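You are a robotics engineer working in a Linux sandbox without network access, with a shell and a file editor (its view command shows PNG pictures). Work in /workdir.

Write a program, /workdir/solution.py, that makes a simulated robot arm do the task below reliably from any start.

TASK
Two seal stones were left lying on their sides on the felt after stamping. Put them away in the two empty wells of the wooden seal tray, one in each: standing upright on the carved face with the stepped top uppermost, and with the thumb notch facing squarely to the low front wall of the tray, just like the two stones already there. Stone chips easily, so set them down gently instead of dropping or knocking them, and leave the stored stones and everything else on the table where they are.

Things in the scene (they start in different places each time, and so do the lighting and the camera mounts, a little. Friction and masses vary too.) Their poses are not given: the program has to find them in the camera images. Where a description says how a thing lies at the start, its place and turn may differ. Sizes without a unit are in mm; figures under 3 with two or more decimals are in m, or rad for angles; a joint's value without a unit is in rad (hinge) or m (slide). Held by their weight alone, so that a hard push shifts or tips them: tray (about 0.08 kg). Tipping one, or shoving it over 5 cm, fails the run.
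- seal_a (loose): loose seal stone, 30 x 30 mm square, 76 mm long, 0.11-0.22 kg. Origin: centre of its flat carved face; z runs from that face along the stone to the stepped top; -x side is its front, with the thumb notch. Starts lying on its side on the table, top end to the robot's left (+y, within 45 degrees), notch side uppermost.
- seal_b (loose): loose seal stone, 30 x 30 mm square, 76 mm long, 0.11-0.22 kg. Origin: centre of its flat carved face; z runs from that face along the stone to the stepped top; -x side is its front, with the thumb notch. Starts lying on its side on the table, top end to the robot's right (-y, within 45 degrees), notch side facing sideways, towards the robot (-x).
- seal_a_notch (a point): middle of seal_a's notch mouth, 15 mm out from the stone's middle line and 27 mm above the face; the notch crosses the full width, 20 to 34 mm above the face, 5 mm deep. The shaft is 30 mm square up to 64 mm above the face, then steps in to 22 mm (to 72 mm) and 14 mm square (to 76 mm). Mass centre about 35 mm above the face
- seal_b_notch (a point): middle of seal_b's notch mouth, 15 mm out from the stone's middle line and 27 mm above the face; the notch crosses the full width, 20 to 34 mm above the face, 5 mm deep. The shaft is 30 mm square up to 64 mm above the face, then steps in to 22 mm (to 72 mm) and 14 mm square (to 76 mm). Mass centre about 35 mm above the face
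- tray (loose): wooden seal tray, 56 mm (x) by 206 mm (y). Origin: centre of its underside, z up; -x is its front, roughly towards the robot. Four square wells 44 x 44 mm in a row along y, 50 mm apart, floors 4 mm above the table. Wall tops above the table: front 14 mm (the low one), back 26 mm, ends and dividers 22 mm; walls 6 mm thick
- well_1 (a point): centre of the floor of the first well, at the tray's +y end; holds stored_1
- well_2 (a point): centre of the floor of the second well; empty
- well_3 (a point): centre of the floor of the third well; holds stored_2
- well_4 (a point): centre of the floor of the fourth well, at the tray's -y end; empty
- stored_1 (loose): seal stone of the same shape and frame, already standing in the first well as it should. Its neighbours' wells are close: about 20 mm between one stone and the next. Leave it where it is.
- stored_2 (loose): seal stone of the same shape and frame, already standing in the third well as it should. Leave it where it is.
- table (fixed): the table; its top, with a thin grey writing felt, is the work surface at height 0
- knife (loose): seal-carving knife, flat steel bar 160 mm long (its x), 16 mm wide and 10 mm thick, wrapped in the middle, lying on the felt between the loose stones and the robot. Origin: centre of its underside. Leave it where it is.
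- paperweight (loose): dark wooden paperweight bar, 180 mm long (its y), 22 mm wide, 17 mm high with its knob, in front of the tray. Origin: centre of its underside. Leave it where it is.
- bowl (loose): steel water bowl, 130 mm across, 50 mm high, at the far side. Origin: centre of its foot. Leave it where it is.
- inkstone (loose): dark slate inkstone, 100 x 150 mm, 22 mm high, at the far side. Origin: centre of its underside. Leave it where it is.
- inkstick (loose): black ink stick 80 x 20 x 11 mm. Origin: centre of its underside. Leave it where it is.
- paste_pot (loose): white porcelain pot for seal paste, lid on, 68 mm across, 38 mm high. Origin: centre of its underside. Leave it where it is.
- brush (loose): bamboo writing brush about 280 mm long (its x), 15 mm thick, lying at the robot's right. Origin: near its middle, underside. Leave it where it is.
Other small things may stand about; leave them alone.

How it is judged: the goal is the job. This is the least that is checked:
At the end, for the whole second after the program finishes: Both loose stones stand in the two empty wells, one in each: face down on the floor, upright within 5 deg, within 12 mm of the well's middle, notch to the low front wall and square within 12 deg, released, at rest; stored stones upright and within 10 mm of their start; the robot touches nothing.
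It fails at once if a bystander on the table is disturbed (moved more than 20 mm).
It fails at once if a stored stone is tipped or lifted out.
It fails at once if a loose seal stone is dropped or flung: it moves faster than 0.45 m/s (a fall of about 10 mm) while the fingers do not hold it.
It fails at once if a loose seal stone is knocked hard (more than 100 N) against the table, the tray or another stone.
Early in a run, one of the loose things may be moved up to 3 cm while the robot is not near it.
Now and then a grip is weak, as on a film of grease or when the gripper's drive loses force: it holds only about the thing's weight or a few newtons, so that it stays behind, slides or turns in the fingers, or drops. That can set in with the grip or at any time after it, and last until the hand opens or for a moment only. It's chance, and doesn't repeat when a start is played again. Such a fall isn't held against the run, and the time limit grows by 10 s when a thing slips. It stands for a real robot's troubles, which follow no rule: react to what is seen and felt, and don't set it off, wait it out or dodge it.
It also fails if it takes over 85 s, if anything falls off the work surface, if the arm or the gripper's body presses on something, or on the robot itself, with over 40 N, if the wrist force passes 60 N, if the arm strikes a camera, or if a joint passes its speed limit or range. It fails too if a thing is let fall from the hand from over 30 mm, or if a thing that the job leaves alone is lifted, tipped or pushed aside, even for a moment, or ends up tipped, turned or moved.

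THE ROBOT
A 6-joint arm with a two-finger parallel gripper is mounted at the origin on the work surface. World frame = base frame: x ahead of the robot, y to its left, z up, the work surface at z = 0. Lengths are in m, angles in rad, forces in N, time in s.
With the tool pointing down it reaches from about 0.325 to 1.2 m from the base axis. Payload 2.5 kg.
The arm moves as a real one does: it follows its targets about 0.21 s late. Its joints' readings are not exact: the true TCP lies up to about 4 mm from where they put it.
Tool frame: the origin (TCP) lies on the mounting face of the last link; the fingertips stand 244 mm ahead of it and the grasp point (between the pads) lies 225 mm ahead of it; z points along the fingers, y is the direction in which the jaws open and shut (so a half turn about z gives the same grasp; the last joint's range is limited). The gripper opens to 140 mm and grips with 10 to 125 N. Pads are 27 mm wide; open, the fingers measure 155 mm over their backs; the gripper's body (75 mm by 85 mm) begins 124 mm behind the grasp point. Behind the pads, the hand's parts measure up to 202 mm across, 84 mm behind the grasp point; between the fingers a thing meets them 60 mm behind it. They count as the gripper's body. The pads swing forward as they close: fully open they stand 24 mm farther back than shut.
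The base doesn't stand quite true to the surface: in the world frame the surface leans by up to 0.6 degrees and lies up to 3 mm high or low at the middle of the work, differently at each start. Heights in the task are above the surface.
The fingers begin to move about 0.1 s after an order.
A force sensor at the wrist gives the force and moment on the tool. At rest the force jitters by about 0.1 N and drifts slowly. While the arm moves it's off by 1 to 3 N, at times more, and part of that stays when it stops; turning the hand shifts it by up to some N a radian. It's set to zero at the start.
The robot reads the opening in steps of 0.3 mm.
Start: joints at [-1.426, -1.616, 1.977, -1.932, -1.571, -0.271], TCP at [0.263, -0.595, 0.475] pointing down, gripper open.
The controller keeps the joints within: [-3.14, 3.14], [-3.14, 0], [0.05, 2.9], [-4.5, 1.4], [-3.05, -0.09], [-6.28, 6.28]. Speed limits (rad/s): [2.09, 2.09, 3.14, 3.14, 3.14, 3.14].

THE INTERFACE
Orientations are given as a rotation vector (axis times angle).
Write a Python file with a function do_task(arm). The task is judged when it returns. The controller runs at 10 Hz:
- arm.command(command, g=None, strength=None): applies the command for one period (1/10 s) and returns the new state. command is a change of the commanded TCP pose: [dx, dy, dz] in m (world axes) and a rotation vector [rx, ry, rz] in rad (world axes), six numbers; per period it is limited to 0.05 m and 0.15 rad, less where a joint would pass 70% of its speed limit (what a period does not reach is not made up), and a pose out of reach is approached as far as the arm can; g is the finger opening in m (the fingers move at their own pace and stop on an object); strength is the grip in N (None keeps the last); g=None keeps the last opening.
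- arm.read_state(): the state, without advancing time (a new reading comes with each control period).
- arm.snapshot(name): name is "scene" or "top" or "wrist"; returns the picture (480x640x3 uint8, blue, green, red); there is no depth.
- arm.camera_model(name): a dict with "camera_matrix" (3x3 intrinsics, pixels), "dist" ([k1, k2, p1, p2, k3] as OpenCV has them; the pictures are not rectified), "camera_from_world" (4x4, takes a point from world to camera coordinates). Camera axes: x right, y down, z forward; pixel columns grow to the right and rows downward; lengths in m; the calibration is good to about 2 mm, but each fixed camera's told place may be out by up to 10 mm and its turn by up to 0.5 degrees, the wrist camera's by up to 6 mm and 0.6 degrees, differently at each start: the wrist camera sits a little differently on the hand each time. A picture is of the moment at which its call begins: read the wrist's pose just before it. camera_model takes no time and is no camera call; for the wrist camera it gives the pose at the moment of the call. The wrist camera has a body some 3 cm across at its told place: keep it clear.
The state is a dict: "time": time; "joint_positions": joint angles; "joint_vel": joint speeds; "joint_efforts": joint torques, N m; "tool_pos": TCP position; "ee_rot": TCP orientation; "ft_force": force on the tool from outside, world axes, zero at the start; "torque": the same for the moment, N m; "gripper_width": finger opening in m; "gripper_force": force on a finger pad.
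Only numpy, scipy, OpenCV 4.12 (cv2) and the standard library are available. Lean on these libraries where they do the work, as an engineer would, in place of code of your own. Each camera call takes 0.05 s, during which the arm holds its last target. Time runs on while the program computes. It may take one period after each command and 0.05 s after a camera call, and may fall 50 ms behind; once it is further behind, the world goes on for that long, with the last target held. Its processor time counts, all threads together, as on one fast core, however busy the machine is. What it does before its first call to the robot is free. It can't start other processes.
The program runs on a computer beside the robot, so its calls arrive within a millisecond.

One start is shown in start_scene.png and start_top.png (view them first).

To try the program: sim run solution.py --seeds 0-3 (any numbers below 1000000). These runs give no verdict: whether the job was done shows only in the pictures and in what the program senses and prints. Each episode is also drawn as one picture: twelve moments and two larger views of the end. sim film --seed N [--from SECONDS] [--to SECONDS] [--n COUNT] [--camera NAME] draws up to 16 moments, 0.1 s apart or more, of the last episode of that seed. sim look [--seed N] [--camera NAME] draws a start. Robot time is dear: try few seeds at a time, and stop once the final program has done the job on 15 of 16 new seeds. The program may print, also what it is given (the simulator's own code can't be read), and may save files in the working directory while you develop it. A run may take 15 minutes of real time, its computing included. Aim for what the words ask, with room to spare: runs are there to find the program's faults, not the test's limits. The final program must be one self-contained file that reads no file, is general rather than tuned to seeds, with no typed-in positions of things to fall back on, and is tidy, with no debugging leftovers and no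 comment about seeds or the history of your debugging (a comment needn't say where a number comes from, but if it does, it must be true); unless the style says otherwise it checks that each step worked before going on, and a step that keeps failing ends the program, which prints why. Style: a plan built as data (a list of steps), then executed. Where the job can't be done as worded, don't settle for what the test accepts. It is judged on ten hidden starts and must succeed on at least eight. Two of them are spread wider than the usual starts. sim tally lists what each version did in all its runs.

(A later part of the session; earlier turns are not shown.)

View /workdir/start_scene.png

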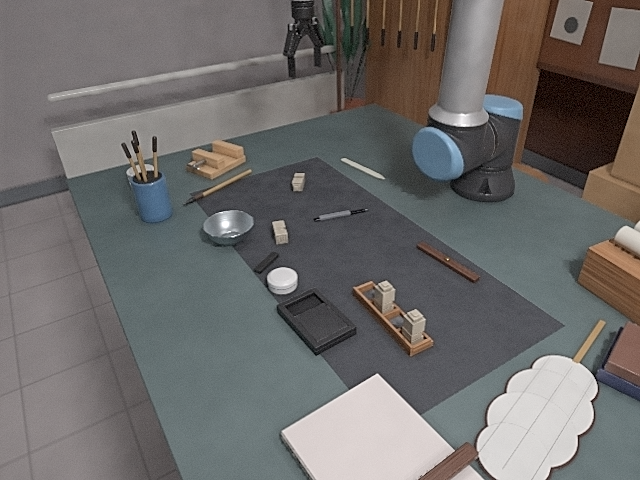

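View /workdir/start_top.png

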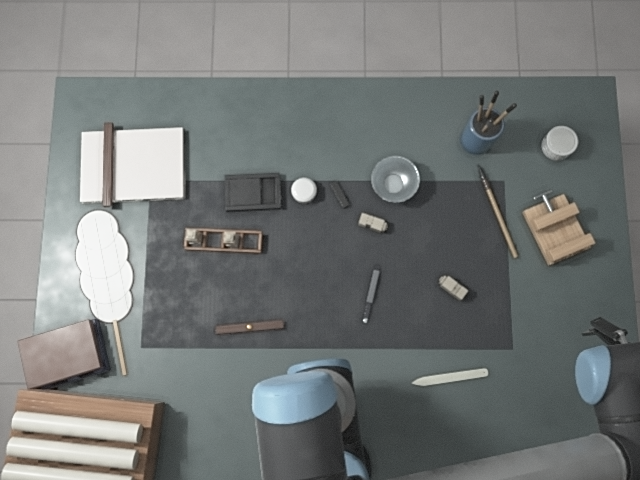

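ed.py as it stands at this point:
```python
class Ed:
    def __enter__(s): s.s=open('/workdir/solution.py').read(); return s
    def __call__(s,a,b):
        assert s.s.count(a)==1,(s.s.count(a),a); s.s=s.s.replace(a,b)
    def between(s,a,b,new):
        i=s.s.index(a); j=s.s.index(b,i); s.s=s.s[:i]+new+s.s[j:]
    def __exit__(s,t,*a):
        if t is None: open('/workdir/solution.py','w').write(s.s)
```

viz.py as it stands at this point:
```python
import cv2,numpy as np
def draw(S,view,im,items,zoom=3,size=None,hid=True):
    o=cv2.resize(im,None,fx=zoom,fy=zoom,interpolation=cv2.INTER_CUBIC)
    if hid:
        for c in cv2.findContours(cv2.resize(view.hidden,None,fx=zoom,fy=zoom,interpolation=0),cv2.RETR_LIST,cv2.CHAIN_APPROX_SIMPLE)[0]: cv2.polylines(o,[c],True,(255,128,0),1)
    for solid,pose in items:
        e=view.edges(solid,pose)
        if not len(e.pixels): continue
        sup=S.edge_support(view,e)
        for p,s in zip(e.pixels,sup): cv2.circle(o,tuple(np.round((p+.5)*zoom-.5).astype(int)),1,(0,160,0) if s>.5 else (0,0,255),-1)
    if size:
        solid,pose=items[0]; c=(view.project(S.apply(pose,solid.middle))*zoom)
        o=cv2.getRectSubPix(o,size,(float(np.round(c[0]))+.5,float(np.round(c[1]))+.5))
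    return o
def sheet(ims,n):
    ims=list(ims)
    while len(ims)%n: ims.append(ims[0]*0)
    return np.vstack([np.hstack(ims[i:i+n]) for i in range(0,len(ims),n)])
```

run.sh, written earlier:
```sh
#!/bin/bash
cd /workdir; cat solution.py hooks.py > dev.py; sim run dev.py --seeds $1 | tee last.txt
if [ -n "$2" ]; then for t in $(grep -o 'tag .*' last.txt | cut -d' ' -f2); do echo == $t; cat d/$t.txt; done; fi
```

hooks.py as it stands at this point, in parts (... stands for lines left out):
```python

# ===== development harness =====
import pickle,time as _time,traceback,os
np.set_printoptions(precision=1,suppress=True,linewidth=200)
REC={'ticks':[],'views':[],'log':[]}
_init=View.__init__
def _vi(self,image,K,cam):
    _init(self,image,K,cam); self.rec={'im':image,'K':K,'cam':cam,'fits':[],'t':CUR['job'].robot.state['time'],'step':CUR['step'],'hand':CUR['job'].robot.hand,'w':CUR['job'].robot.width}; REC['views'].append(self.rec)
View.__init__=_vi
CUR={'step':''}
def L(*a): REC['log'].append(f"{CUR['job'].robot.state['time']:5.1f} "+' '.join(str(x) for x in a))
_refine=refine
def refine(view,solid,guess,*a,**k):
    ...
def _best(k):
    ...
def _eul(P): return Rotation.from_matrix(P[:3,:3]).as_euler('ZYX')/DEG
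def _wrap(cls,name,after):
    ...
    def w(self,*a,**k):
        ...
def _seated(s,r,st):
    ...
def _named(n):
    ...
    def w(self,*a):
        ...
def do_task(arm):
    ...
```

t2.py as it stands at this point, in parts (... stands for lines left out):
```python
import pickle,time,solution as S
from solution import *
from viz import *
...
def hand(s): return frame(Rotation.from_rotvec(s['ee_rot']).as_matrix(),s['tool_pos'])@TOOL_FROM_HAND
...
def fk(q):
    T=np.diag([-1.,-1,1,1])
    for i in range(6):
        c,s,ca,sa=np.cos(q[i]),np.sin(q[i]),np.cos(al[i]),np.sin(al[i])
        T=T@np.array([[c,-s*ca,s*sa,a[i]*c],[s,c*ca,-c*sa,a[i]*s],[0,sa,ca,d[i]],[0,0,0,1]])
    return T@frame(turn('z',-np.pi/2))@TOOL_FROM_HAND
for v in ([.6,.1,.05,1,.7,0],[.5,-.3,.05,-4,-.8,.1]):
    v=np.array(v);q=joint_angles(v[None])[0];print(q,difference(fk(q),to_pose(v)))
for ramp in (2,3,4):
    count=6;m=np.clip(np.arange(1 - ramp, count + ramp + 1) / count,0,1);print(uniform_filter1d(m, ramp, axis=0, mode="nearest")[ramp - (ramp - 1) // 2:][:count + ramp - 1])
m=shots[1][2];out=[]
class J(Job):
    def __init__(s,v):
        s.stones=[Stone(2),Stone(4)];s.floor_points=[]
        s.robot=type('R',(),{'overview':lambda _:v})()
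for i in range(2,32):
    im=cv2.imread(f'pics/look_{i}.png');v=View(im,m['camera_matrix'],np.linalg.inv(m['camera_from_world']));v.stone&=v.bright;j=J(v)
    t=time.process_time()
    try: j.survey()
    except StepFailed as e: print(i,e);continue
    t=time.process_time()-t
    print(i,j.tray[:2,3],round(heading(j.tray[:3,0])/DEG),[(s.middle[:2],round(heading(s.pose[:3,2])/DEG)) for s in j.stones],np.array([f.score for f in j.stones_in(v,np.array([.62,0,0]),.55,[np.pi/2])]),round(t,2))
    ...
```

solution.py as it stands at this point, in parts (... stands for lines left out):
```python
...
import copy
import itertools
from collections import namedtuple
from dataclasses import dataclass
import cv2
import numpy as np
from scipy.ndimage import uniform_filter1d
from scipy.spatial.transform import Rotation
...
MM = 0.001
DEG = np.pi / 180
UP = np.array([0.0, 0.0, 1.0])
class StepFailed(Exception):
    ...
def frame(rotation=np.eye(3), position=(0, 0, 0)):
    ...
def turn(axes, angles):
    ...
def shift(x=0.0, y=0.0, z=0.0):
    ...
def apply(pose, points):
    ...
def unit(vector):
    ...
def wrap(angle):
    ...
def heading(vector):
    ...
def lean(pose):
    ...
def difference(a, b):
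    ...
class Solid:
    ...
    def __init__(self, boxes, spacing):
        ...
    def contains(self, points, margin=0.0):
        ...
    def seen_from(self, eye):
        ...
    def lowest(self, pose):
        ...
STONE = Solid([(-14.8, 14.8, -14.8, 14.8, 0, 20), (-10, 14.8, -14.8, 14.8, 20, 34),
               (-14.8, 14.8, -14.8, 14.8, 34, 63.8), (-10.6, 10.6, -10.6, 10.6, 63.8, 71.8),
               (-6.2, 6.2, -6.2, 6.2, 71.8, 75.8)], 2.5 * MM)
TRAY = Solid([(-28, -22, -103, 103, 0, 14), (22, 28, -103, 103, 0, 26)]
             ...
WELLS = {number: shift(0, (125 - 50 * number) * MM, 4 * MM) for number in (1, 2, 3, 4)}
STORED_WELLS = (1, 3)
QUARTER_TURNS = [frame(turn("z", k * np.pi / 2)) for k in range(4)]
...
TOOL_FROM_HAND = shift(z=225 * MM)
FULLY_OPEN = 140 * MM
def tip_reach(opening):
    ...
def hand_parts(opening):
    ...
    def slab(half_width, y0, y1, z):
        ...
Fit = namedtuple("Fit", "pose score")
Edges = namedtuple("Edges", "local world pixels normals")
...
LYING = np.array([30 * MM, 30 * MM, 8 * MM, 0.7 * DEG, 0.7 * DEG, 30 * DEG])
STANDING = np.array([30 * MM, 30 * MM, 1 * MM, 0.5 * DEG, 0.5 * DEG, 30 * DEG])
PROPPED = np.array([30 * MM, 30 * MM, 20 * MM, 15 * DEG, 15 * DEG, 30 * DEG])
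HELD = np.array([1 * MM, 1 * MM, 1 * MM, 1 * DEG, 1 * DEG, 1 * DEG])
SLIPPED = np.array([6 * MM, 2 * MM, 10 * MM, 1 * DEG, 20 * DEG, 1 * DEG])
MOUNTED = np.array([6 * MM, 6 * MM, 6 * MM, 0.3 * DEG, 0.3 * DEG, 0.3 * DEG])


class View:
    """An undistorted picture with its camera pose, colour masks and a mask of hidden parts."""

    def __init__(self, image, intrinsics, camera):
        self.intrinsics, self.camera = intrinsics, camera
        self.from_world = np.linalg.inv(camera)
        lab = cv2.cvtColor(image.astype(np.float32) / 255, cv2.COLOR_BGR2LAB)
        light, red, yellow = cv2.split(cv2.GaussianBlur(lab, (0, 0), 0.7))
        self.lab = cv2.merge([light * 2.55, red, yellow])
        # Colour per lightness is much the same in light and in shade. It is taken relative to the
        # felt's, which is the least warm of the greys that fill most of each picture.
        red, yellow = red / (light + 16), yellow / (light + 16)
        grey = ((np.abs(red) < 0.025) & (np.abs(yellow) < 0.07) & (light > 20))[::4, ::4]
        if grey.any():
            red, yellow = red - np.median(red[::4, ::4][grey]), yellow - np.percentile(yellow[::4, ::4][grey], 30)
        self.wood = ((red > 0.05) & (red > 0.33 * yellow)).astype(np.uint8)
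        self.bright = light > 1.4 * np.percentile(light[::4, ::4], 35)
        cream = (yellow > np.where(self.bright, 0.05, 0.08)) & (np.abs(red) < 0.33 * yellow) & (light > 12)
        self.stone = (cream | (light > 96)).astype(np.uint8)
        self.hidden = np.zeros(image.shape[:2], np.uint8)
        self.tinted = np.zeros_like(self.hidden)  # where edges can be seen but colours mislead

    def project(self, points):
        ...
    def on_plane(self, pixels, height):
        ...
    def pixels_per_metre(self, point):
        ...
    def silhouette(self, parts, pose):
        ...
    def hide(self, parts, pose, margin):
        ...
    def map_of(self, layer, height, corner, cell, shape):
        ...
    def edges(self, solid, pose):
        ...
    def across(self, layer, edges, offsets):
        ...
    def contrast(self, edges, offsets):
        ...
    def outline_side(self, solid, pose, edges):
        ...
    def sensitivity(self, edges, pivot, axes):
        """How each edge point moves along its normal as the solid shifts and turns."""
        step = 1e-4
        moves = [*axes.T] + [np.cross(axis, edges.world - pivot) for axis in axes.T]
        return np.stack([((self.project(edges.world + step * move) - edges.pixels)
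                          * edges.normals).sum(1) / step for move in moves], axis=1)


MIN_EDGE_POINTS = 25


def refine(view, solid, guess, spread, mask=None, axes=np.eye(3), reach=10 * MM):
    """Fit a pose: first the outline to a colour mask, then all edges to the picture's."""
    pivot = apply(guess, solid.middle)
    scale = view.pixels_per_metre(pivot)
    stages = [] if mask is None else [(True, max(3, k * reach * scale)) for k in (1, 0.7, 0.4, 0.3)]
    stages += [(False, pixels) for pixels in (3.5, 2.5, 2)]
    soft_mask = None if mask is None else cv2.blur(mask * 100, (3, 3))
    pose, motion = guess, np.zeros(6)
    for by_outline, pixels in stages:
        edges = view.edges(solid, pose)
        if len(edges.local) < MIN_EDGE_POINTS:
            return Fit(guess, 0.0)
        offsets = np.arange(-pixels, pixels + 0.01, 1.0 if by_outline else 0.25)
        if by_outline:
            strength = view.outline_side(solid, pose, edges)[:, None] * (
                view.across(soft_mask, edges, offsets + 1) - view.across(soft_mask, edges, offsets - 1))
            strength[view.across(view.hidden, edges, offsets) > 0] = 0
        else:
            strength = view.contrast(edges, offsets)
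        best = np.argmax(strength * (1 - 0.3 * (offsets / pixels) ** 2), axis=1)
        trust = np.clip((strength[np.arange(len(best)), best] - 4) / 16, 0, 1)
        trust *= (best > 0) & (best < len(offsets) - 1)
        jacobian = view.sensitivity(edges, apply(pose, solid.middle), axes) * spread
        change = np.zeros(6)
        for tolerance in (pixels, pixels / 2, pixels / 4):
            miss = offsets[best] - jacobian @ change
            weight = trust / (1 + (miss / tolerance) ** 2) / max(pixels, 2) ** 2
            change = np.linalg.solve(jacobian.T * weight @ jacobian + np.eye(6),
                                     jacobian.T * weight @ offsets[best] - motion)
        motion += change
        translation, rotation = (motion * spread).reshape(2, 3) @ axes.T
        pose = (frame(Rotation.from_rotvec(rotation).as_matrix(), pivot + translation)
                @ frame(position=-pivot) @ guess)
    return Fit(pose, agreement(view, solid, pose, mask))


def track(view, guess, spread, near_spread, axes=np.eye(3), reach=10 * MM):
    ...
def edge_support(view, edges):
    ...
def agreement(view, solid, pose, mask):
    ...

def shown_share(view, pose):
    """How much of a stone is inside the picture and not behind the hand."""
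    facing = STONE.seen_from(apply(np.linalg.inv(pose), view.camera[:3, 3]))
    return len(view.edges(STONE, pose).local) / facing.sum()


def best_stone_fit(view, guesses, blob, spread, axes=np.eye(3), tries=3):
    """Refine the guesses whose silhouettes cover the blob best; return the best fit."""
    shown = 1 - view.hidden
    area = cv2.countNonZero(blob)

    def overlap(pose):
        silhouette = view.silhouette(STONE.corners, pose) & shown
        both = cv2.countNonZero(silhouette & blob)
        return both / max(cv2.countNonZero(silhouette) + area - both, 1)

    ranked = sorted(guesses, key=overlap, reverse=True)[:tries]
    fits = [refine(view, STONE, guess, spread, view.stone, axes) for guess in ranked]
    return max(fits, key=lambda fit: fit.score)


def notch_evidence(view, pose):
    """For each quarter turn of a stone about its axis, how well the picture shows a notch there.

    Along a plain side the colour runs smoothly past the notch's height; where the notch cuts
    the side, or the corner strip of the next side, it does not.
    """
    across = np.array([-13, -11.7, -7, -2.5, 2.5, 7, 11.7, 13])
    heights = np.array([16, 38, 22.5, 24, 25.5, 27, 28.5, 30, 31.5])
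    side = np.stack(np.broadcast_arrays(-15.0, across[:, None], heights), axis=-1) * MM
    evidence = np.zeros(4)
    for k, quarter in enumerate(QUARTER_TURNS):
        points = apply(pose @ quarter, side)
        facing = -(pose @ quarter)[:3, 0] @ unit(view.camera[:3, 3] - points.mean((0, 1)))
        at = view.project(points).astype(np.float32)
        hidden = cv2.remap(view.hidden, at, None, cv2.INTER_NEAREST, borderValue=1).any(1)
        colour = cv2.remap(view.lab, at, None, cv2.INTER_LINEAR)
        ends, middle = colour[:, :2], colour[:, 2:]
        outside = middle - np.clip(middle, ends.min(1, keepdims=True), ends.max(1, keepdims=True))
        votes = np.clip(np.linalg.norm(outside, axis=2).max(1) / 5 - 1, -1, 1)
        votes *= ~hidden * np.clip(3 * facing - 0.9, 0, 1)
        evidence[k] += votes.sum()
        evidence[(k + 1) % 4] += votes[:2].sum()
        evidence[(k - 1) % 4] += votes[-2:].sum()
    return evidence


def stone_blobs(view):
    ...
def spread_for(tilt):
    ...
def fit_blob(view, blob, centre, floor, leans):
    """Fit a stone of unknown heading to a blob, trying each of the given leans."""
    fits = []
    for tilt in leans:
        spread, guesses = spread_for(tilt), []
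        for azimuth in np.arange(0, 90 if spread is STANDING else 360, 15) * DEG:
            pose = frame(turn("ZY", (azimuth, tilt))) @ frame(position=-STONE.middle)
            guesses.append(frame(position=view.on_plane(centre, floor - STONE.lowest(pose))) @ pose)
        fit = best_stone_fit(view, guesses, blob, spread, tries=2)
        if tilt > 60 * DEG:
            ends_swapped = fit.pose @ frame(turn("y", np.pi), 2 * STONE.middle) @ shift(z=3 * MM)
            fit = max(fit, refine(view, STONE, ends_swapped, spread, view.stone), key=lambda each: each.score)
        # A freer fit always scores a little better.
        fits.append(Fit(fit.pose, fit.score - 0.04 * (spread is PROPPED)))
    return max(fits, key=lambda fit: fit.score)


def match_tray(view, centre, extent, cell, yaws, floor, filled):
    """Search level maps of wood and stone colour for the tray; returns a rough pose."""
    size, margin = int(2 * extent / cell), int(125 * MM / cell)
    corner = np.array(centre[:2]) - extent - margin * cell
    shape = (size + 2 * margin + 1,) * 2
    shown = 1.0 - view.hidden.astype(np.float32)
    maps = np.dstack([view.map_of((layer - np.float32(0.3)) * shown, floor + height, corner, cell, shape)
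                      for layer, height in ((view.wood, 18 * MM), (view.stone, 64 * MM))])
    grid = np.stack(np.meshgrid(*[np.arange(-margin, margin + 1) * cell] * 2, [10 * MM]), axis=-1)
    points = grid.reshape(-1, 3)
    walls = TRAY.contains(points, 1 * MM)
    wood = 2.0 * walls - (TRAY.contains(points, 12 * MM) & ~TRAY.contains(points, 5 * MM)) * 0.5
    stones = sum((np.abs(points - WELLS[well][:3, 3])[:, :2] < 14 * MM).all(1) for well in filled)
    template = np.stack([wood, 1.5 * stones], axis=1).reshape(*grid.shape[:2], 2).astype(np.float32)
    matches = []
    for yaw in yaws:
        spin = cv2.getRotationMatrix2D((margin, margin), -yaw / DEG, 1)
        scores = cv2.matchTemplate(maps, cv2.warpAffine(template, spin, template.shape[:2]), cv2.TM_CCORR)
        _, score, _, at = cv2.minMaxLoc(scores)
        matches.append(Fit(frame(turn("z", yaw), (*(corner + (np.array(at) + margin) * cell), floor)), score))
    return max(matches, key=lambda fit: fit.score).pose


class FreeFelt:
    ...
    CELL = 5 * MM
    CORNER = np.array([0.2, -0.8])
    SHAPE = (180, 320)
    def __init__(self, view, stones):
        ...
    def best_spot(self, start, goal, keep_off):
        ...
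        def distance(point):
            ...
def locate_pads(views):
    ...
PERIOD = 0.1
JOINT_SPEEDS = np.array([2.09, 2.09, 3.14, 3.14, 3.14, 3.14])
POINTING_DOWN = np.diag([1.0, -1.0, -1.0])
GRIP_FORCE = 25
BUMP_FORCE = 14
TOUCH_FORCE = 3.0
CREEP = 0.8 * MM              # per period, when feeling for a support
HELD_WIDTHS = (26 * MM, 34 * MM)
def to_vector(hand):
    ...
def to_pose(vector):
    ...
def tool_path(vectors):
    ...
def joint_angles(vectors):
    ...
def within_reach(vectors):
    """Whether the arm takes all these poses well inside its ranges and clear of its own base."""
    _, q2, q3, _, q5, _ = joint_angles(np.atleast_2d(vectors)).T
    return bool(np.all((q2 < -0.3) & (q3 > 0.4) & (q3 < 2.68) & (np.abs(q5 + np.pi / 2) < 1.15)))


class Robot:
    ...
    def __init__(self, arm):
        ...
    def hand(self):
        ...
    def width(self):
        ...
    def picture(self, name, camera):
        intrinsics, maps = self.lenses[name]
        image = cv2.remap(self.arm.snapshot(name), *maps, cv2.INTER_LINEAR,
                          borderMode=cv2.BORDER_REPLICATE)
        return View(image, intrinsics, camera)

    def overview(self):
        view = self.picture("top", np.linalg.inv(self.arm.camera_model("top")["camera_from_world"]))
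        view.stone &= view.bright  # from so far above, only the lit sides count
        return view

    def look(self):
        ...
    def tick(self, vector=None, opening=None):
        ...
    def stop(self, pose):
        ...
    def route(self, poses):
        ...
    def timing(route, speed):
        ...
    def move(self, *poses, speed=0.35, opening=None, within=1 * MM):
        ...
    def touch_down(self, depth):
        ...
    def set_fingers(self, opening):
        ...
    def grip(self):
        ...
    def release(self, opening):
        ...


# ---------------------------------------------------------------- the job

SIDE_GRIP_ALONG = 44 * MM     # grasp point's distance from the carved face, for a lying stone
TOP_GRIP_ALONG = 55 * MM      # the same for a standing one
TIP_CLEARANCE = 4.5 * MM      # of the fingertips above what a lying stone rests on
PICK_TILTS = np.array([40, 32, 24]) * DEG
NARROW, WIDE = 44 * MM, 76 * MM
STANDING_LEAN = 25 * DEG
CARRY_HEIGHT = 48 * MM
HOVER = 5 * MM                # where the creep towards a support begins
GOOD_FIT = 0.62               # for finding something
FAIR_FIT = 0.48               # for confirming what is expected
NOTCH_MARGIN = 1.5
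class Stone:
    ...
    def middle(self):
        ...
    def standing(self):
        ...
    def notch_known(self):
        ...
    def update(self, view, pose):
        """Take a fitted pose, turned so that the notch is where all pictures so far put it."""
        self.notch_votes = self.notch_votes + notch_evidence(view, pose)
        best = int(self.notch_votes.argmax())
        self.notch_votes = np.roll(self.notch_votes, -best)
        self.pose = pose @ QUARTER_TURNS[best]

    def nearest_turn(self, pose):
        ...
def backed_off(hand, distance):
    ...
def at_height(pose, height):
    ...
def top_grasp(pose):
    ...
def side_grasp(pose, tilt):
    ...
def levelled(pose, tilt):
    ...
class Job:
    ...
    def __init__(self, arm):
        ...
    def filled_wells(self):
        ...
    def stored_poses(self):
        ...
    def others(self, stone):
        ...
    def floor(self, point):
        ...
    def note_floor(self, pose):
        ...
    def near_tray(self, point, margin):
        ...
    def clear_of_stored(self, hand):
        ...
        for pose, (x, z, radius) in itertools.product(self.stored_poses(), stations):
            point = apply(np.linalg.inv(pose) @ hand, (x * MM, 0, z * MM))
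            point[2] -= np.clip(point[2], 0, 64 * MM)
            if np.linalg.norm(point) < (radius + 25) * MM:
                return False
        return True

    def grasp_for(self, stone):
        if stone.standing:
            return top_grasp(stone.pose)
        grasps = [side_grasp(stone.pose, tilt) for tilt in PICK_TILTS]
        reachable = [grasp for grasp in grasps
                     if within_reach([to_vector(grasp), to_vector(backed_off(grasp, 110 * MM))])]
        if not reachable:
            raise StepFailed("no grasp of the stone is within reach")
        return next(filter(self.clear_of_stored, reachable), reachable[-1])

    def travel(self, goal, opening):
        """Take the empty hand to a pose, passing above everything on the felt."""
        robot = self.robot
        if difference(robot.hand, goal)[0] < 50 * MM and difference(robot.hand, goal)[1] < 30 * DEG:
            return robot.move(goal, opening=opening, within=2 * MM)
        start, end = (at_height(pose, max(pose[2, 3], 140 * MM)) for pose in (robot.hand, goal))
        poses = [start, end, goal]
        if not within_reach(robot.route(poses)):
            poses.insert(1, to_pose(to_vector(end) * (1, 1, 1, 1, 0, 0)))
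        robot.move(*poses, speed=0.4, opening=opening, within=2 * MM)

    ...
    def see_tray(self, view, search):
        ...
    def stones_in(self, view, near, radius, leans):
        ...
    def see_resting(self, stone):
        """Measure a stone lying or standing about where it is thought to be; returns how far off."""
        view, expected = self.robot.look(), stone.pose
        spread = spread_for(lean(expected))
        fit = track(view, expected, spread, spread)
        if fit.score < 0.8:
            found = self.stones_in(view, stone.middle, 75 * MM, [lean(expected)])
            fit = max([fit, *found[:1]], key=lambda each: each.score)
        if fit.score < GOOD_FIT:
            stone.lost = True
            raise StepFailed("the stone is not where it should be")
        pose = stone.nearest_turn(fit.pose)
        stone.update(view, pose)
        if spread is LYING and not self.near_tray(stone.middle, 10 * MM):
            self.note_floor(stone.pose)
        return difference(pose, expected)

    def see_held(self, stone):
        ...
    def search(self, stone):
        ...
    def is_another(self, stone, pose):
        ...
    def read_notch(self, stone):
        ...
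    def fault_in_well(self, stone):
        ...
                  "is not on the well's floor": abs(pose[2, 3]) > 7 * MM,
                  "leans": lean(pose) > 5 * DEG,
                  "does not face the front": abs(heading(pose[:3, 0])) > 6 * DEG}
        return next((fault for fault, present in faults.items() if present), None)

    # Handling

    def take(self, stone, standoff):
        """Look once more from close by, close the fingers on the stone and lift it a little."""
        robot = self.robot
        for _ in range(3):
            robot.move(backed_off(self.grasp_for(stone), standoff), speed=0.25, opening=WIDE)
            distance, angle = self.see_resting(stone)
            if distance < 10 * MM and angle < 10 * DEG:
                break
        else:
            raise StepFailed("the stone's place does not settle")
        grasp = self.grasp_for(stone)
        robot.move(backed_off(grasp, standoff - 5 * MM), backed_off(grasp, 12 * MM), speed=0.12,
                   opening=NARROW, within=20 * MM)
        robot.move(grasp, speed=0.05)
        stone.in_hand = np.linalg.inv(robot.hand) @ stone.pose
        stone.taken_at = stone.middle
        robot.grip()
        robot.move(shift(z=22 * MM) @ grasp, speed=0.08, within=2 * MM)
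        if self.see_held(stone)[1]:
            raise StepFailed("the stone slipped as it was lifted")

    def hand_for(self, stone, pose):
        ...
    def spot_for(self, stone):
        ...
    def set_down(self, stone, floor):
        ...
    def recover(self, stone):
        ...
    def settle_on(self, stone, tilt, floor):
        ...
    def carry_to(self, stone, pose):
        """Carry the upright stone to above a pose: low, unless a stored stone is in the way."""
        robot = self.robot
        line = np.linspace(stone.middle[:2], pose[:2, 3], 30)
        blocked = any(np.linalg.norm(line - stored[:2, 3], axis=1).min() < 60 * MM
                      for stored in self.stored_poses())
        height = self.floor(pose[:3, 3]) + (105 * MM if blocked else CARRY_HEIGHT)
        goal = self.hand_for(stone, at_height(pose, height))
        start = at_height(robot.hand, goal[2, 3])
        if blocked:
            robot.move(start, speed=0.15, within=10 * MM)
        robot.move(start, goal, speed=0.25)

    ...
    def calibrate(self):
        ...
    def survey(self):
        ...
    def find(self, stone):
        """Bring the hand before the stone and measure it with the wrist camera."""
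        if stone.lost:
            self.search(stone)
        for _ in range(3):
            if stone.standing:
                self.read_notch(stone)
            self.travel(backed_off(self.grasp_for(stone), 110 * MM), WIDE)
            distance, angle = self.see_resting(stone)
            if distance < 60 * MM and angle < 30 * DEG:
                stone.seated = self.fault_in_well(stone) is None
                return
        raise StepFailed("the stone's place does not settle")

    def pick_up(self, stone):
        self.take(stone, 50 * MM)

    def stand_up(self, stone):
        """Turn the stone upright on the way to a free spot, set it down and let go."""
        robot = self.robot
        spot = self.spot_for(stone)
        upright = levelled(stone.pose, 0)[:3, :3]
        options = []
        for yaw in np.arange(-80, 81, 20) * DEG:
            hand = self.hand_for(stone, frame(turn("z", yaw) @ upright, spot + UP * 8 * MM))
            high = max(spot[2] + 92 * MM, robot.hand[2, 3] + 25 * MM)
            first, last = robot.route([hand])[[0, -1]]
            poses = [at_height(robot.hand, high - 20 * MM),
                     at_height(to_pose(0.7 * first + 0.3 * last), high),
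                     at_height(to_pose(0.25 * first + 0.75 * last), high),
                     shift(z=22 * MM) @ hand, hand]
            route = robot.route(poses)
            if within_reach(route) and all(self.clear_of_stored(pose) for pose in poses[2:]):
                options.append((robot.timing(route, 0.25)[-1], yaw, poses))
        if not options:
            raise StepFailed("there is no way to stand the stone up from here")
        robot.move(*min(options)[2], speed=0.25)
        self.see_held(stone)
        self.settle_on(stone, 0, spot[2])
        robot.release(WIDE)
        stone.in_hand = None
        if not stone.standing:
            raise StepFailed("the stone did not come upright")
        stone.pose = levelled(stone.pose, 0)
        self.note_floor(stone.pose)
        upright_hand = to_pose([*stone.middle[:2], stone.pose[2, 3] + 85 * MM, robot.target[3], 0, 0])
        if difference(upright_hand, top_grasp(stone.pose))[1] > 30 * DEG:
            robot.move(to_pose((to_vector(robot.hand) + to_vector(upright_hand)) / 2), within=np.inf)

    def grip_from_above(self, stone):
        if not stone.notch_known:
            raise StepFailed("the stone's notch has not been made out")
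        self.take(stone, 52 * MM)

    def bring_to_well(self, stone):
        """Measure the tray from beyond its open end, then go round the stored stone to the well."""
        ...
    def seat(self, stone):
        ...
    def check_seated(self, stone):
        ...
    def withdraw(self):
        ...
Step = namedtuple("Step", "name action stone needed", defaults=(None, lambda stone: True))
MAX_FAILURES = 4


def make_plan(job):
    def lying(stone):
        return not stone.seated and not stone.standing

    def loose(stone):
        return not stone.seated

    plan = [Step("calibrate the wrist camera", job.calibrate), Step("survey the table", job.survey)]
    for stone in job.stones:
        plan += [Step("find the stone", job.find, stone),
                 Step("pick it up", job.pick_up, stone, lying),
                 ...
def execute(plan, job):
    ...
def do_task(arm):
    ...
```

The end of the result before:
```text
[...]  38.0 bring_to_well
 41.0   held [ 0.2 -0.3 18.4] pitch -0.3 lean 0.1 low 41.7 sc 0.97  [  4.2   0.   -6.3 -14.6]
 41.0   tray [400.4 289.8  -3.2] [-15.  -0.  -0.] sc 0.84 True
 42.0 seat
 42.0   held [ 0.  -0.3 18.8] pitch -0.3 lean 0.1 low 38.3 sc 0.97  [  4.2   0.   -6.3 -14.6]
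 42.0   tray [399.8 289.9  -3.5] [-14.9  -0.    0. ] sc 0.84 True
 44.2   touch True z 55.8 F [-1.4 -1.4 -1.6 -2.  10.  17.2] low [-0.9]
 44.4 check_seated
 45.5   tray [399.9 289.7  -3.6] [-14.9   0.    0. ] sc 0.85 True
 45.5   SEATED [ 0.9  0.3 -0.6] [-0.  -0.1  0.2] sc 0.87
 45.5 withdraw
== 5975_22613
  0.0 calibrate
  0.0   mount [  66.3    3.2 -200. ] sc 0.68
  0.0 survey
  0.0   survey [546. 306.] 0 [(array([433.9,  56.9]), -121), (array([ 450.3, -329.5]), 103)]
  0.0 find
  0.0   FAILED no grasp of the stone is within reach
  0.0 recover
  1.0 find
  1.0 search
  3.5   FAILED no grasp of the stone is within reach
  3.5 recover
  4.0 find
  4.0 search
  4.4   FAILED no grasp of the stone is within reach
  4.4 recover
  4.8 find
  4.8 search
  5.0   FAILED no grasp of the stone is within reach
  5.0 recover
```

```bash
cd /workdir; python3 - <<'E'
from ed import Ed
with Ed() as rep:
    rep.between("def best_stone_fit","def notch_evidence",'''def overlap(view, pose, blob):
    """Intersection over union of a stone's silhouette and a blob."""
    silhouette = view.silhouette(STONE.corners, pose) & (1 - view.hidden)
    return cv2.countNonZero(silhouette & blob) / max(cv2.countNonZero(silhouette | blob), 1)


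def best_stone_fit(view, guesses, blob, spread, axes=np.eye(3), tries=2):
    """Refine the guesses whose silhouettes cover the blob best; return the best fit."""
    ranked = sorted(guesses, key=lambda guess: overlap(view, guess, blob), reverse=True)[:tries]
    return best([refine(view, STONE, guess, spread, view.stone, axes) for guess in ranked])


''')
    rep("spread, tries=2)\n        if tilt","spread)\n        if tilt")
    rep("fit = max(fit, refine(view, STONE, ends_swapped, spread, view.stone), key=lambda each: each.score)","fit = best([fit, refine(view, STONE, ends_swapped, spread, view.stone)])")
    rep('''        # A freer fit always scores a little better.
        fits.append(Fit(fit.pose, fit.score - 0.04 * (spread is PROPPED)))
    return max(fits, key=lambda fit: fit.score)''','''        # Mark down a fit that leaves much of the blob unexplained, and a freer one a little.
        penalty = 0.7 * max(0.7 - overlap(view, fit.pose, blob), 0) + 0.04 * (spread is PROPPED)
        fits.append(Fit(fit.pose, fit.score - penalty))
    return best(fits)''')
    rep("return max(matches, key=lambda fit: fit.score).pose","return best(matches).pose")
    rep("MIN_EDGE_POINTS = 25\n",'''MIN_EDGE_POINTS = 25


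def best(fits):
    return max(fits, key=lambda fit: fit.score)
''')
    rep('''        best = np.argmax(strength * (1 - 0.3 * (offsets / pixels) ** 2), axis=1)
        trust = np.clip((strength[np.arange(len(best)), best] - 4) / 16, 0, 1)
        trust *= (best > 0) & (best < len(offsets) - 1)''','''        peak = np.argmax(strength * (1 - 0.3 * (offsets / pixels) ** 2), axis=1)
        trust = np.clip((strength[np.arange(len(peak)), peak] - 4) / 16, 0, 1)
        trust *= (peak > 0) & (peak < len(offsets) - 1)''')
    rep("miss = offsets[best]","miss = offsets[peak]"); rep("@ offsets[best] -","@ offsets[peak] -")
    rep('''        best = int(self.notch_votes.argmax())
        self.notch_votes = np.roll(self.notch_votes, -best)
        self.pose = pose @ QUARTER_TURNS[best]''','''        winner = int(self.notch_votes.argmax())
        self.notch_votes = np.roll(self.notch_votes, -winner)
        self.pose = pose @ QUARTER_TURNS[winner]''')
    rep('''        if fit.score < 0.8:
            found = self.stones_in(view, stone.middle, 75 * MM, [lean(expected)])
            fit = max([fit, *found[:1]], key=lambda each: each.score)
''','''        if fit.score < 0.8 or spread is LYING:
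            fit = best([fit, *self.stones_in(view, stone.middle, 75 * MM, [lean(expected)])[:1]])
''')
    rep.between("    def grasp_for","    def travel",'''    def leaning_grasp(self, stone):
        """A grasp from which the lying stone can be stood up, if the hand can lean that far."""
        for tilt in PICK_TILTS:
            grasp = side_grasp(stone.pose, tilt)
            way_in = [grasp, backed_off(grasp, STANDOFF)]
            if within_reach([to_vector(pose) for pose in way_in]) and all(map(self.clear_of_stored, way_in)):
                return grasp
        return None

    def grasp_for(self, stone):
        if stone.standing:
            return top_grasp(stone.pose)
        grasp = self.leaning_grasp(stone)
        return side_grasp(stone.pose, 0) if grasp is None else grasp

''')
    rep("PICK_TILTS = np.array([40, 32, 24]) * DEG","PICK_TILTS = (40 * DEG, 33 * DEG)\nSTANDOFF = 52 * MM            # of the last look before a grasp")
    rep("def take(self, stone, standoff):","def take(self, stone):")
    rep("backed_off(self.grasp_for(stone), standoff)","backed_off(self.grasp_for(stone), STANDOFF)")
    rep("standoff - 5 * MM","STANDOFF - 5 * MM")
    rep("self.take(stone, 52 * MM)","self.take(stone)")
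    rep('''    def pick_up(self, stone):
        self.take(stone, 50 * MM)
''','''    def lay_within_reach(self, stone):
        """Move a stone the hand cannot lean over to a free spot, lying across the arm's reach."""
        robot = self.robot
        self.take(stone)
        spot = self.spot_for(stone)
        flat = levelled(stone.pose, np.pi / 2)
        swings = [wrap(heading(spot) + side * DEG - heading(flat[:3, 2])) for side in (-90, -60, 60, 90)]
        for swing in sorted(swings, key=abs):
            pose = frame(turn("z", swing) @ flat[:3, :3], spot + UP * 15 * MM) @ frame(position=-STONE.middle)
            if self.leaning_grasp(Stone(stone.well, pose)) is not None:
                break
        self.carry_to(stone, pose)
        self.see_held(stone)
        self.settle_on(stone, np.pi / 2, spot[2])
        robot.release(WIDE)
        stone.in_hand = None
        robot.move(shift(z=30 * MM) @ robot.hand, within=np.inf)
        if self.leaning_grasp(stone) is None:
            raise StepFailed("the hand still cannot lean over the stone")
''')
    rep('''            self.travel(backed_off(self.grasp_for(stone), 110 * MM), WIDE)''','''            grasp = self.grasp_for(stone)
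            if not stone.standing:
                grasp = side_grasp(stone.pose, (np.pi - lean(grasp)) / 2)
            self.travel(backed_off(grasp, 110 * MM), WIDE)''')
    rep('''                 Step("pick it up", job.pick_up, stone, lying),''','''                 Step("lay it within reach", job.lay_within_reach, stone, awkward),
                 Step("pick it up", job.take, stone, lying),''')
    rep('''    def loose(stone):''','''    def awkward(stone):
        return lying(stone) and job.leaning_grasp(stone) is None

    def loose(stone):''')
    rep.between('        """Carry the upright stone','        if blocked:','''        """Carry the stone to above a pose: low, unless a stored stone is in the way."""
        robot = self.robot
        line = np.linspace(stone.middle[:2], apply(pose, STONE.middle)[:2], 30)
        blocked = any(np.linalg.norm(line - stored[:2, 3], axis=1).min() < (60 if stone.standing else 85) * MM
                      for stored in self.stored_poses())
        height = self.floor(pose[:3, 3]) + (105 * MM if blocked else CARRY_HEIGHT)
        goal = self.hand_for(stone, shift(z=height - STONE.lowest(pose)) @ pose)
        start = at_height(robot.hand, goal[2, 3])
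''')
    rep("(q3 < 2.68)","(q3 < 2.72)")
E
sed -i 's/ pick_up / take lay_within_reach /' hooks.py; python3 t2.py | tail -30 | cut -c1-200
cat > mock.py <<'E'
import sys,solution as S
from solution import *
np.set_printoptions(precision=2,suppress=True,linewidth=200)
class Arm:
    def __init__(s): s.p=np.array([.2626,-.5946,.4751]);s.R=Rotation.from_rotvec([2.6321,-1.7151,0]);s.t=0;s.w=.14;s.g=.14;s.lim=0
    def read_state(s): return dict(time=s.t,tool_pos=s.p.copy(),ee_rot=s.R.as_rotvec(),ft_force=np.zeros(3),gripper_width=s.w)
    def camera_model(s,n): return dict(camera_matrix=np.eye(3),dist=np.zeros(5),camera_from_world=np.eye(4))
    def command(s,c,g=None,st=None):
        c=np.array(c);s.lim=max(s.lim,np.linalg.norm(c[:3])/.05,np.linalg.norm(c[3:])/.15)
        s.p=s.p+c[:3];s.R=Rotation.from_rotvec(c[3:])*s.R;s.t+=.1
        if g is not None:s.w=max(g,.03)
        return s.read_state()
class V:
    def hide(*a):pass
class J(Job):
    def calibrate(s):pass
    def survey(s):
        s.tray=s.T;P=sorted(s.P,key=lambda p:np.linalg.norm(p[:2,3]-s.T[:2,3]))
        for st,p in zip(s.stones,P): st.pose=p;st.notch_votes=np.array([9.,0,0,0])
        f=FreeFelt.__new__(FreeFelt);f.places=f.CORNER+np.stack(np.meshgrid(*map(np.arange,f.SHAPE)),axis=-1)*f.CELL
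        x,y=f.places[...,0],f.places[...,1];f.room=np.min([x-.33,.72-x,y+.47,.55-y,np.hypot(np.maximum(abs(x-.42)-.08,0),y+.14)],0);s.felt=f
    def see_resting(s,st): return 0,0
    def see_held(s,st): st.pose=s.robot.hand@st.in_hand;return V(),False
    def see_tray(s,*a,**k): return True
    def set_down(s,st,floor):
        s.robot.move(shift(z=floor-STONE.lowest(s.robot.hand@st.in_hand))@s.robot.hand,speed=.05);st.pose=s.robot.hand@st.in_hand
    def check_seated(s,st): s.robot.move(shift(z=.075)@s.robot.hand);st.seated=True
    def lay_within_reach(s,st): s.laid+=1;super().lay_within_reach(st)
    def recover(s,st): raise RuntimeError
def one(k):
    r=np.random.default_rng(k);a=Arm();j=J(a);j.laid=0;Q=[]
    tick=j.robot.tick
    def t(*x,**y): tick(*x,**y);Q.append(j.robot.target)
    j.robot.tick=t
    j.T=frame(turn('z',r.uniform(-30,30)*DEG),(r.uniform(.38,.68),r.uniform(.17,.45),0))
    while 1:
        j.P=[]
        for b in (0,1):
            az=(90-180*b+r.uniform(-80,80))*DEG;roll=(0 if b==0 else -1) if k%3 else r.integers(4)
            j.P.append(frame(turn('ZYZ',(az,np.pi/2,roll*np.pi/2)),(r.uniform(.37,.72),r.uniform(-.42,.2),.015))@frame(position=-STONE.middle))
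        m=[apply(p,STONE.middle) for p in j.P]
        if np.linalg.norm(m[0]-m[1])>.11 and not any((np.abs(apply(np.linalg.inv(j.T),x)[:2])<(.08,.16)).all() for x in m): break
    import io,contextlib;o=io.StringIO()
    try:
        with contextlib.redirect_stdout(o): execute(make_plan(j),j)
    except RuntimeError: print(k,o.getvalue().strip(),j.T[:2,3],m,[round(heading(p[:3,2])/DEG) for p in j.P]);return None
    q=joint_angles(np.array(Q));sp=(np.abs(np.diff(q,axis=0))/.1/JOINT_SPEEDS).max()
    return [k,a.t,j.laid,a.lim,sp,q[:,2].max(),np.abs(q[:,5]).max(),np.abs(q[:,4]+np.pi/2).max(),q[:,3].min(),q[:,3].max()]
if __name__=='__main__':
    from multiprocessing import Pool
    R=np.array([x for x in Pool(4).map(one,range(300)) if x]);print(len(R),'t laid lim speed q3 q6 q5 q4min q4max');print(np.percentile(R[:,1:],[0,50,90,99,100],axis=0),R[:,2].mean(),R[R.argmax(0),0])
E
OPENBLAS_NUM_THREADS=1 python3 mock.py
```

```text
2 [0.45  0.226] 15 [(array([0.538, 0.071]), -121), (array([ 0.612, -0.125]), 83)] [0.876 0.866] 0.65
3 [0.386 0.31 ] -15 [(array([0.632, 0.058]), 70), (array([ 0.442, -0.365]), -126)] [0.926 0.719] 0.58
4 [0.574 0.31 ] 0 [(array([0.448, 0.068]), -124), (array([ 0.442, -0.318]), 100)] [0.846 0.924] 0.6
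5 [0.518 0.398] -20 [(array([0.531, 0.089]), -76), (array([ 0.613, -0.251]), 65)] [0.859 0.861] 0.6
6 [0.47  0.382] -10 [(array([0.57 , 0.112]), 97), (array([ 0.547, -0.238]), -132)] [0.898 0.657] 0.57
7 [0.442 0.326] -10 [(array([0.47 , 0.076]), 107), (array([ 0.495, -0.234]), -103)] [0.978 0.893] 0.56
8 [0.578 0.242] -15 [(array([0.592, 0.007]), -77), (array([ 0.557, -0.282]), 97)] [0.901 0.704] 0.61
9 [0.494 0.278] 0 [(array([0.567, 0.09 ]), -87), (array([ 0.552, -0.34 ]), 58)] [0.923 0.902] 0.5
10 [0.554 0.278] 5 [(array([0.522, 0.103]), 100), (array([ 0.377, -0.317]), -119)] [0.903 0.71 ] 0.43
11 [0.522 0.418] -15 [(array([0.611, 0.099]), -81), (array([ 0.59, -0.19]), 99)] [0.817 0.881] 0.45
12 [0.394 0.41 ] -20 [(array([0.443, 0.042]), -113), (array([ 0.464, -0.346]), 65)] [0.91  0.647] 0.57
13 [0.55  0.386] -15 [(array([0.607, 0.195]), 58), (array([ 0.424, -0.201]), -101)] [0.918 0.821] 0.53
14 [0.466 0.41 ] -10 [(array([ 0.534, -0.076]), 54), (array([ 0.47 , -0.197]), -119)] [0.924 0.835] 0.55
15 [0.65  0.258] 5 [(array([ 0.546, -0.076]), -147), (array([ 0.509, -0.218]), 76)] [0.831 0.879] 0.55
16 [0.53  0.254] -20 [(array([0.598, 0.038]), -50), (array([ 0.623, -0.128]), 102)] [0.903 0.856] 0.52
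17 [0.53  0.382] -15 [(array([ 0.553, -0.048]), 74), (array([ 0.369, -0.299]), -120)] [0.869 0.771] 0.48
18 [0.478 0.186] -10 [(array([ 0.447, -0.085]), -137), (array([ 0.396, -0.291]), 17)] [0.926 0.891] 0.53
19 [0.586 0.33 ] -20 [(array([ 0.599, -0.002]), -102), (array([ 0.7  , -0.136]), 68)] [0.889 0.83 ] 0.57
20 [0.386 0.382] -15 [(array([ 0.564, -0.093]), -86), (array([ 0.413, -0.312]), 45)] [0.864 0.794] 0.56
21 1 loose stones seen instead of 2
22 [0.462 0.278] -15 [(array([0.594, 0.084]), 94), (array([ 0.42 , -0.377]), -132)] [0.918 0.877] 0.66
23 [0.562 0.386] 0 [(array([ 0.447, -0.079]), -89), (array([ 0.5 , -0.26]), 74)] [0.929 0.895] 0.5
24 [0.466 0.39 ] -15 [(array([0.525, 0.008]), 56), (array([ 0.435, -0.19 ]), -99)] [0.941 0.922] 0.49
25 [0.462 0.382] -5 [(array([ 0.436, -0.013]), 79), (array([ 0.459, -0.268]), -131)] [0.919 0.855] 0.55
26 [0.406 0.334] -5 [(array([ 0.64 , -0.073]), -126), (array([ 0.447, -0.235]), 63)] [0.828 0.911] 0.46
27 [0.602 0.19 ] 0 [(array([ 0.655, -0.023]), -70), (array([ 0.568, -0.299]), 55)] [0.861 0.859] 0.44
28 [0.502 0.298] -10 [(array([0.699, 0.005]), 72), (array([ 0.577, -0.241]), -110)] [0.889 0.885] 0.46
29 [0.586 0.298] -20 [(array([0.622, 0.026]), 54), (array([ 0.425, -0.32 ]), -116)] [0.931 0.901] 0.36
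30 [0.394 0.43 ] -10 [(array([ 0.457, -0.077]), -87), (array([ 0.532, -0.243]), 39)] [0.895 0.897] 0.47
31 [0.478 0.346] 0 [(array([0.437, 0.115]), 83), (array([ 0.618, -0.193]), -50)] [0.879 0.936] 0.48
270 5.8 s, well 2: stand it on the felt: the hand cannot reach the pose it needs [0.63 0.31] [array([0.43, 0.04, 0.01]), array([ 0.4 , -0.33,  0.01])] [53, -122]
157 22.8 s, well 4: stand it on the felt: the hand cannot reach the pose it needs [0.64 0.28] [array([0.49, 0.14, 0.01]), array([0.62, 0.11, 0.01])] [41, -165]
298 t laid lim speed q3 q6 q5 q4min q4max
[[27.2   0.    0.86  0.43  2.21  1.72  0.57 -3.76 -1.94]
 [31.75  0.    0.89  0.57  2.59  5.06  0.82 -3.13 -1.52]
 [36.8   1.    0.9   0.58  2.69  5.59  0.87 -2.62 -1.3 ]
 [41.22  2.    0.9   0.59  2.72  6.    0.87 -2.46 -1.21]
 [43.    2.    0.9   0.59  2.72  6.08  0.87 -2.35 -1.19]] 0.21140939597315436 [299. 218.  16. 220.  93. 134. 164.  89. 213.  72.]
```

```bash
cd /workdir; python3 - <<'E'
import pickle,solution as S
from solution import *
from viz import *
m=pickle.load(open('d/probe.pkl','rb'))[1][1][2];out=[]
for i,p in ((21,(.515,-.356)),(6,(.547,-.238)),(12,(.464,-.346)),(8,(.557,-.282)),(15,(.55,-.07)),(10,(.377,-.317))):
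    im=cv2.imread(f'pics/look_{i}.png');v=View(im,m['camera_matrix'],np.linalg.inv(m['camera_from_world']))
    u,w=v.project(np.array([*p,.015])).astype(int);c=lambda x:cv2.resize(x[w-25:w+25,u-25:u+25],None,fx=5,fy=5,interpolation=0)
    out.append(np.vstack([c(im),c(np.dstack([v.stone*255,v.bright.astype(np.uint8)*255,v.wood*255]))]));print(np.percentile(v.lab[...,0],35),v.lab[w,u],v.lab[w+20,u])
cv2.imwrite('m.png',sheet(out,6))
E
```

View /workdir/m.png

```text
102.99856 [ 1.5814813e+02 -8.2894623e-02  6.2344580e+00] [80.10964    -0.13573185 -1.1122054 ]
106.2341 [181.64703    -1.2815477   7.0974092] [82.58562   -0.7591225 -1.5080532]
100.516396 [183.86266    -0.9081098   8.320055 ] [78.6281    -0.5890307 -0.7967474]
101.128944 [ 1.8297453e+02 -1.7851146e-01  6.8754907e+00] [81.220345  -0.2858555 -1.5565705]
100.7901 [182.99948    -0.5981867   6.468333 ] [84.34094    -0.45337242 -1.4783388 ]
109.83902 [171.74377    -0.4560373   7.965809 ] [75.940674   -0.22862142 -0.78593177]
```

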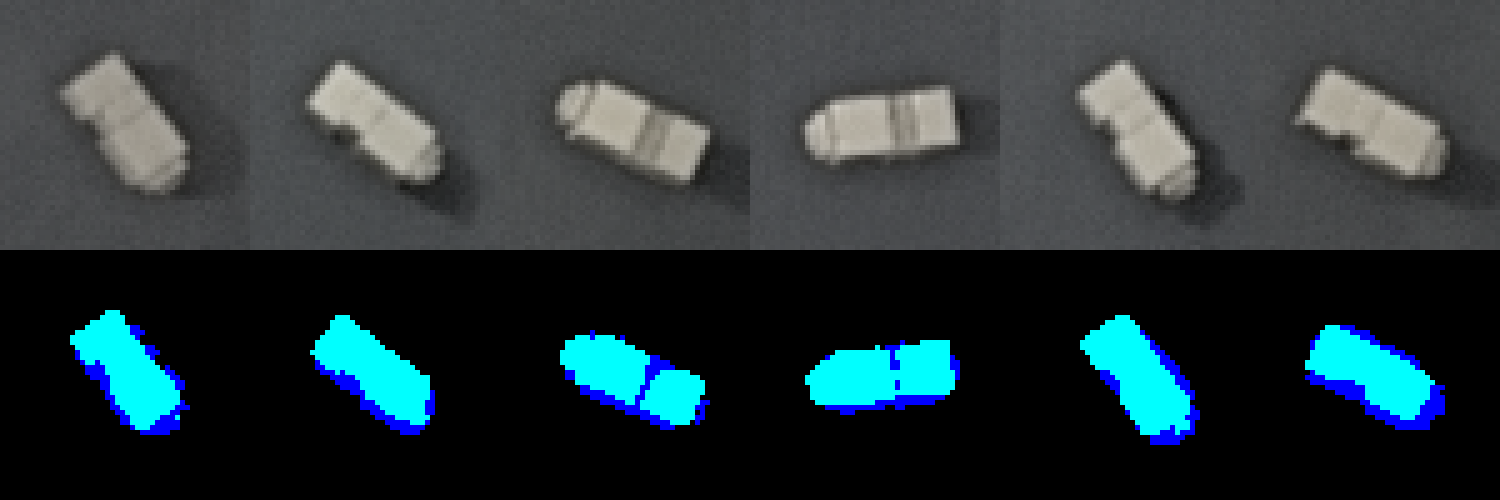

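```bash
cd /workdir; python3 - <<'E'
from ed import Ed
with Ed() as rep:
    rep.between("        self.bright = ","        self.stone = (cream",'''        dark, usual = np.percentile(light[::4, ::4], (20, 40))
        if distant:  # a stone's shaded sides are too small to tell from its shadow
            cream = (yellow > 0.05) & (light > 1.15 * dark)
        else:  # the felt takes on some colour next to a stone, but it stays dark
            cream = (yellow > np.where(light > 1.4 * usual, 0.05, 0.08)) & (light > 12)
        cream &= np.abs(red) < 0.33 * yellow
''')
    rep("def __init__(self, image, intrinsics, camera):","def __init__(self, image, intrinsics, camera, distant=False):")
    rep("return View(image, intrinsics, camera)",'return View(image, intrinsics, camera, distant=name == "top")')
    rep.between('        view = self.picture("top"',"\n    def look",'''        return self.picture("top", np.linalg.inv(self.arm.camera_model("top")["camera_from_world"]))
''')
    rep.between("        upright_hand = ","\n    def grip_from_above",'''        # Straighten the hand round the stone before it turns about it.
        straight = to_pose([*stone.middle[:2], stone.pose[2, 3] + 85 * MM, robot.target[3], 0, 0])
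        if difference(straight, top_grasp(stone.pose))[1] > 45 * DEG:
            robot.move(to_pose(robot.route([straight]).mean(0)), within=np.inf)
''')
E
sed -i 's/def _vi(self,image,K,cam):/def _vi(self,image,K,cam,distant=False):/; s/_init(self,image,K,cam);/_init(self,image,K,cam,distant);/' hooks.py
sed -i "s/));v.stone&=v.bright;/),True);/" t2.py; python3 t2.py | tail -30 | cut -c1-200;  OPENBLAS_NUM_THREADS=1 python3 mock.py; ./run.sh 3-6
```

```text
2 [0.45  0.226] 15 [(array([0.538, 0.071]), -121), (array([ 0.612, -0.125]), 83)] [0.898 0.931] 0.56
3 [0.386 0.31 ] -15 [(array([0.632, 0.058]), 70), (array([ 0.442, -0.365]), -126)] [0.964 0.929] 0.36
4 [0.574 0.31 ] 0 [(array([0.448, 0.068]), -124), (array([ 0.442, -0.318]), 100)] [0.903 0.933] 0.61
5 [0.518 0.398] -20 [(array([0.532, 0.089]), -76), (array([ 0.613, -0.251]), 64)] [0.918 0.938] 0.6
6 [0.47  0.382] -10 [(array([0.57 , 0.112]), 97), (array([ 0.547, -0.238]), -132)] [0.947 0.828] 0.45
7 [0.442 0.326] -10 [(array([0.47 , 0.076]), 107), (array([ 0.495, -0.234]), -103)] [0.986 0.914] 0.48
8 [0.578 0.242] -15 [(array([0.592, 0.007]), -77), (array([ 0.557, -0.282]), 97)] [0.935 0.93 ] 0.49
9 [0.494 0.278] 0 [(array([0.567, 0.09 ]), -87), (array([ 0.552, -0.34 ]), 58)] [0.948 0.911] 0.52
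10 [0.554 0.278] 5 [(array([0.522, 0.103]), 100), (array([ 0.377, -0.317]), -119)] [0.961 0.916] 0.45
11 [0.522 0.418] -15 [(array([0.611, 0.099]), -81), (array([ 0.59 , -0.189]), 99)] [0.875 0.906] 0.51
12 [0.394 0.406] -20 [(array([0.443, 0.042]), -113), (array([ 0.464, -0.346]), 64)] [0.947 0.911] 0.55
13 [0.55  0.382] -15 [(array([0.607, 0.195]), 58), (array([ 0.424, -0.201]), -101)] [0.949 0.929] 0.55
14 [0.466 0.41 ] -10 [(array([ 0.534, -0.076]), 54), (array([ 0.47 , -0.197]), -119)] [0.974 0.925] 0.52
15 [0.65  0.254] 5 [(array([ 0.546, -0.076]), -147), (array([ 0.509, -0.218]), 75)] [0.89  0.924] 0.56
16 [0.53  0.254] -20 [(array([0.598, 0.038]), -51), (array([ 0.623, -0.128]), 100)] [0.926 0.881] 0.52
17 [0.53  0.382] -15 [(array([ 0.553, -0.048]), 74), (array([ 0.369, -0.299]), -120)] [0.932 0.928] 0.55
18 [0.478 0.182] -10 [(array([ 0.447, -0.085]), -136), (array([ 0.396, -0.291]), 17)] [0.953 0.946] 0.57
19 [0.586 0.33 ] -20 [(array([ 0.599, -0.001]), -102), (array([ 0.7  , -0.136]), 68)] [0.931 0.859] 0.52
20 [0.386 0.382] -15 [(array([ 0.564, -0.093]), -86), (array([ 0.412, -0.312]), 45)] [0.902 0.945] 0.53
21 [0.482 0.442] 0 [(array([0.489, 0.067]), 87), (array([ 0.515, -0.356]), -148)] [0.965 0.867] 0.46
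22 [0.462 0.278] -15 [(array([0.594, 0.084]), 94), (array([ 0.42 , -0.377]), -132)] [0.927 0.946] 0.56
23 [0.562 0.382] 0 [(array([ 0.447, -0.079]), -89), (array([ 0.5 , -0.26]), 74)] [0.953 0.925] 0.49
24 [0.466 0.39 ] -15 [(array([0.525, 0.008]), 56), (array([ 0.435, -0.19 ]), -98)] [0.971 0.939] 0.65
25 [0.462 0.382] -5 [(array([ 0.436, -0.013]), 79), (array([ 0.459, -0.268]), -131)] [0.957 0.946] 0.6
26 [0.406 0.334] -5 [(array([ 0.64 , -0.073]), -126), (array([ 0.447, -0.235]), 63)] [0.884 0.914] 0.72
27 [0.598 0.186] 0 [(array([ 0.655, -0.022]), -70), (array([ 0.568, -0.299]), 55)] [0.887 0.958] 0.61
28 [0.502 0.298] -10 [(array([0.699, 0.005]), 72), (array([ 0.577, -0.241]), -109)] [0.917 0.925] 0.59
29 [0.586 0.298] -20 [(array([0.622, 0.026]), 55), (array([ 0.425, -0.32 ]), -116)] [0.935 0.952] 0.58
30 [0.394 0.426] -10 [(array([ 0.457, -0.077]), -87), (array([ 0.532, -0.243]), 39)] [0.936 0.93 ] 0.48
31 [0.474 0.346] 0 [(array([0.437, 0.115]), 84), (array([ 0.618, -0.193]), -50)] [0.923 0.949] 0.59
157 22.8 s, well 4: stand it on the felt: the hand cannot reach the pose it needs [0.64 0.28] [array([0.49, 0.14, 0.01]), array([0.62, 0.11, 0.01])] [41, -165]
270 5.8 s, well 2: stand it on the felt: the hand cannot reach the pose it needs [0.63 0.31] [array([0.43, 0.04, 0.01]), array([ 0.4 , -0.33,  0.01])] [53, -122]
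298 t laid lim speed q3 q6 q5 q4min q4max
[[27.2   0.    0.86  0.43  2.21  1.72  0.57 -3.76 -1.94]
 [31.75  0.    0.89  0.57  2.59  5.06  0.82 -3.13 -1.52]
 [36.8   1.    0.9   0.58  2.69  5.59  0.87 -2.62 -1.3 ]
 [41.22  2.    0.9   0.59  2.72  6.    0.87 -2.46 -1.21]
 [43.    2.    0.9   0.59  2.72  6.08  0.87 -2.35 -1.19]] 0.21140939597315436 [299. 218.  16. 220.  93. 134. 164.  89. 213.  72.]
seed 3: ran (59.21 s, 0.51 s of it while the program computed)
  peaks (forces smoothed over 0.04 s; joint_speed as a share of its limit): {'wrist_N': 22.8, 'joint_speed': 0.51}
  printed:
    43.2 s, well 4: grip it from above: the stone slipped as it was lifted
    Both stones stand in their wells (57.9 s).
    tag 5975_22994
seed 4: ran (46.07 s, 0.37 s of it while the program computed)
  peaks (forces smoothed over 0.04 s; joint_speed as a share of its limit): {'wrist_N': 25.87, 'joint_speed': 0.56}
  printed:
    Both stones stand in their wells (44.8 s).
    tag 1177_22979
seed 5: ran (52.51 s, 0.36 s of it while the program computed)
  peaks (forces smoothed over 0.04 s; joint_speed as a share of its limit): {'wrist_N': 24.25, 'joint_speed': 0.49}
  printed:
    36.6 s, well 4: grip it from above: the stone slipped as it was lifted
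    Both stones stand in their wells (51.2 s).
    tag 1746_22988
seed 6: ran (52.18 s, 0.43 s of it while the program computed)
  peaks (forces smoothed over 0.04 s; joint_speed as a share of its limit): {'wrist_N': 29.31, 'joint_speed': 0.56}
  printed:
    29.3 s, well 4: pick it up: the stone slipped as it was lifted
    Both stones stand in their wells (50.9 s).
    tag 4699_22993
seed 3 drawn, picture: /workdir/pics/film_10_3.png
seed 4 drawn, picture: /workdir/pics/film_10_4.png
seed 5 drawn, picture: /workdir/pics/film_10_5.png
seed 6 drawn, picture: /workdir/pics/film_10_6.png
4 run
```

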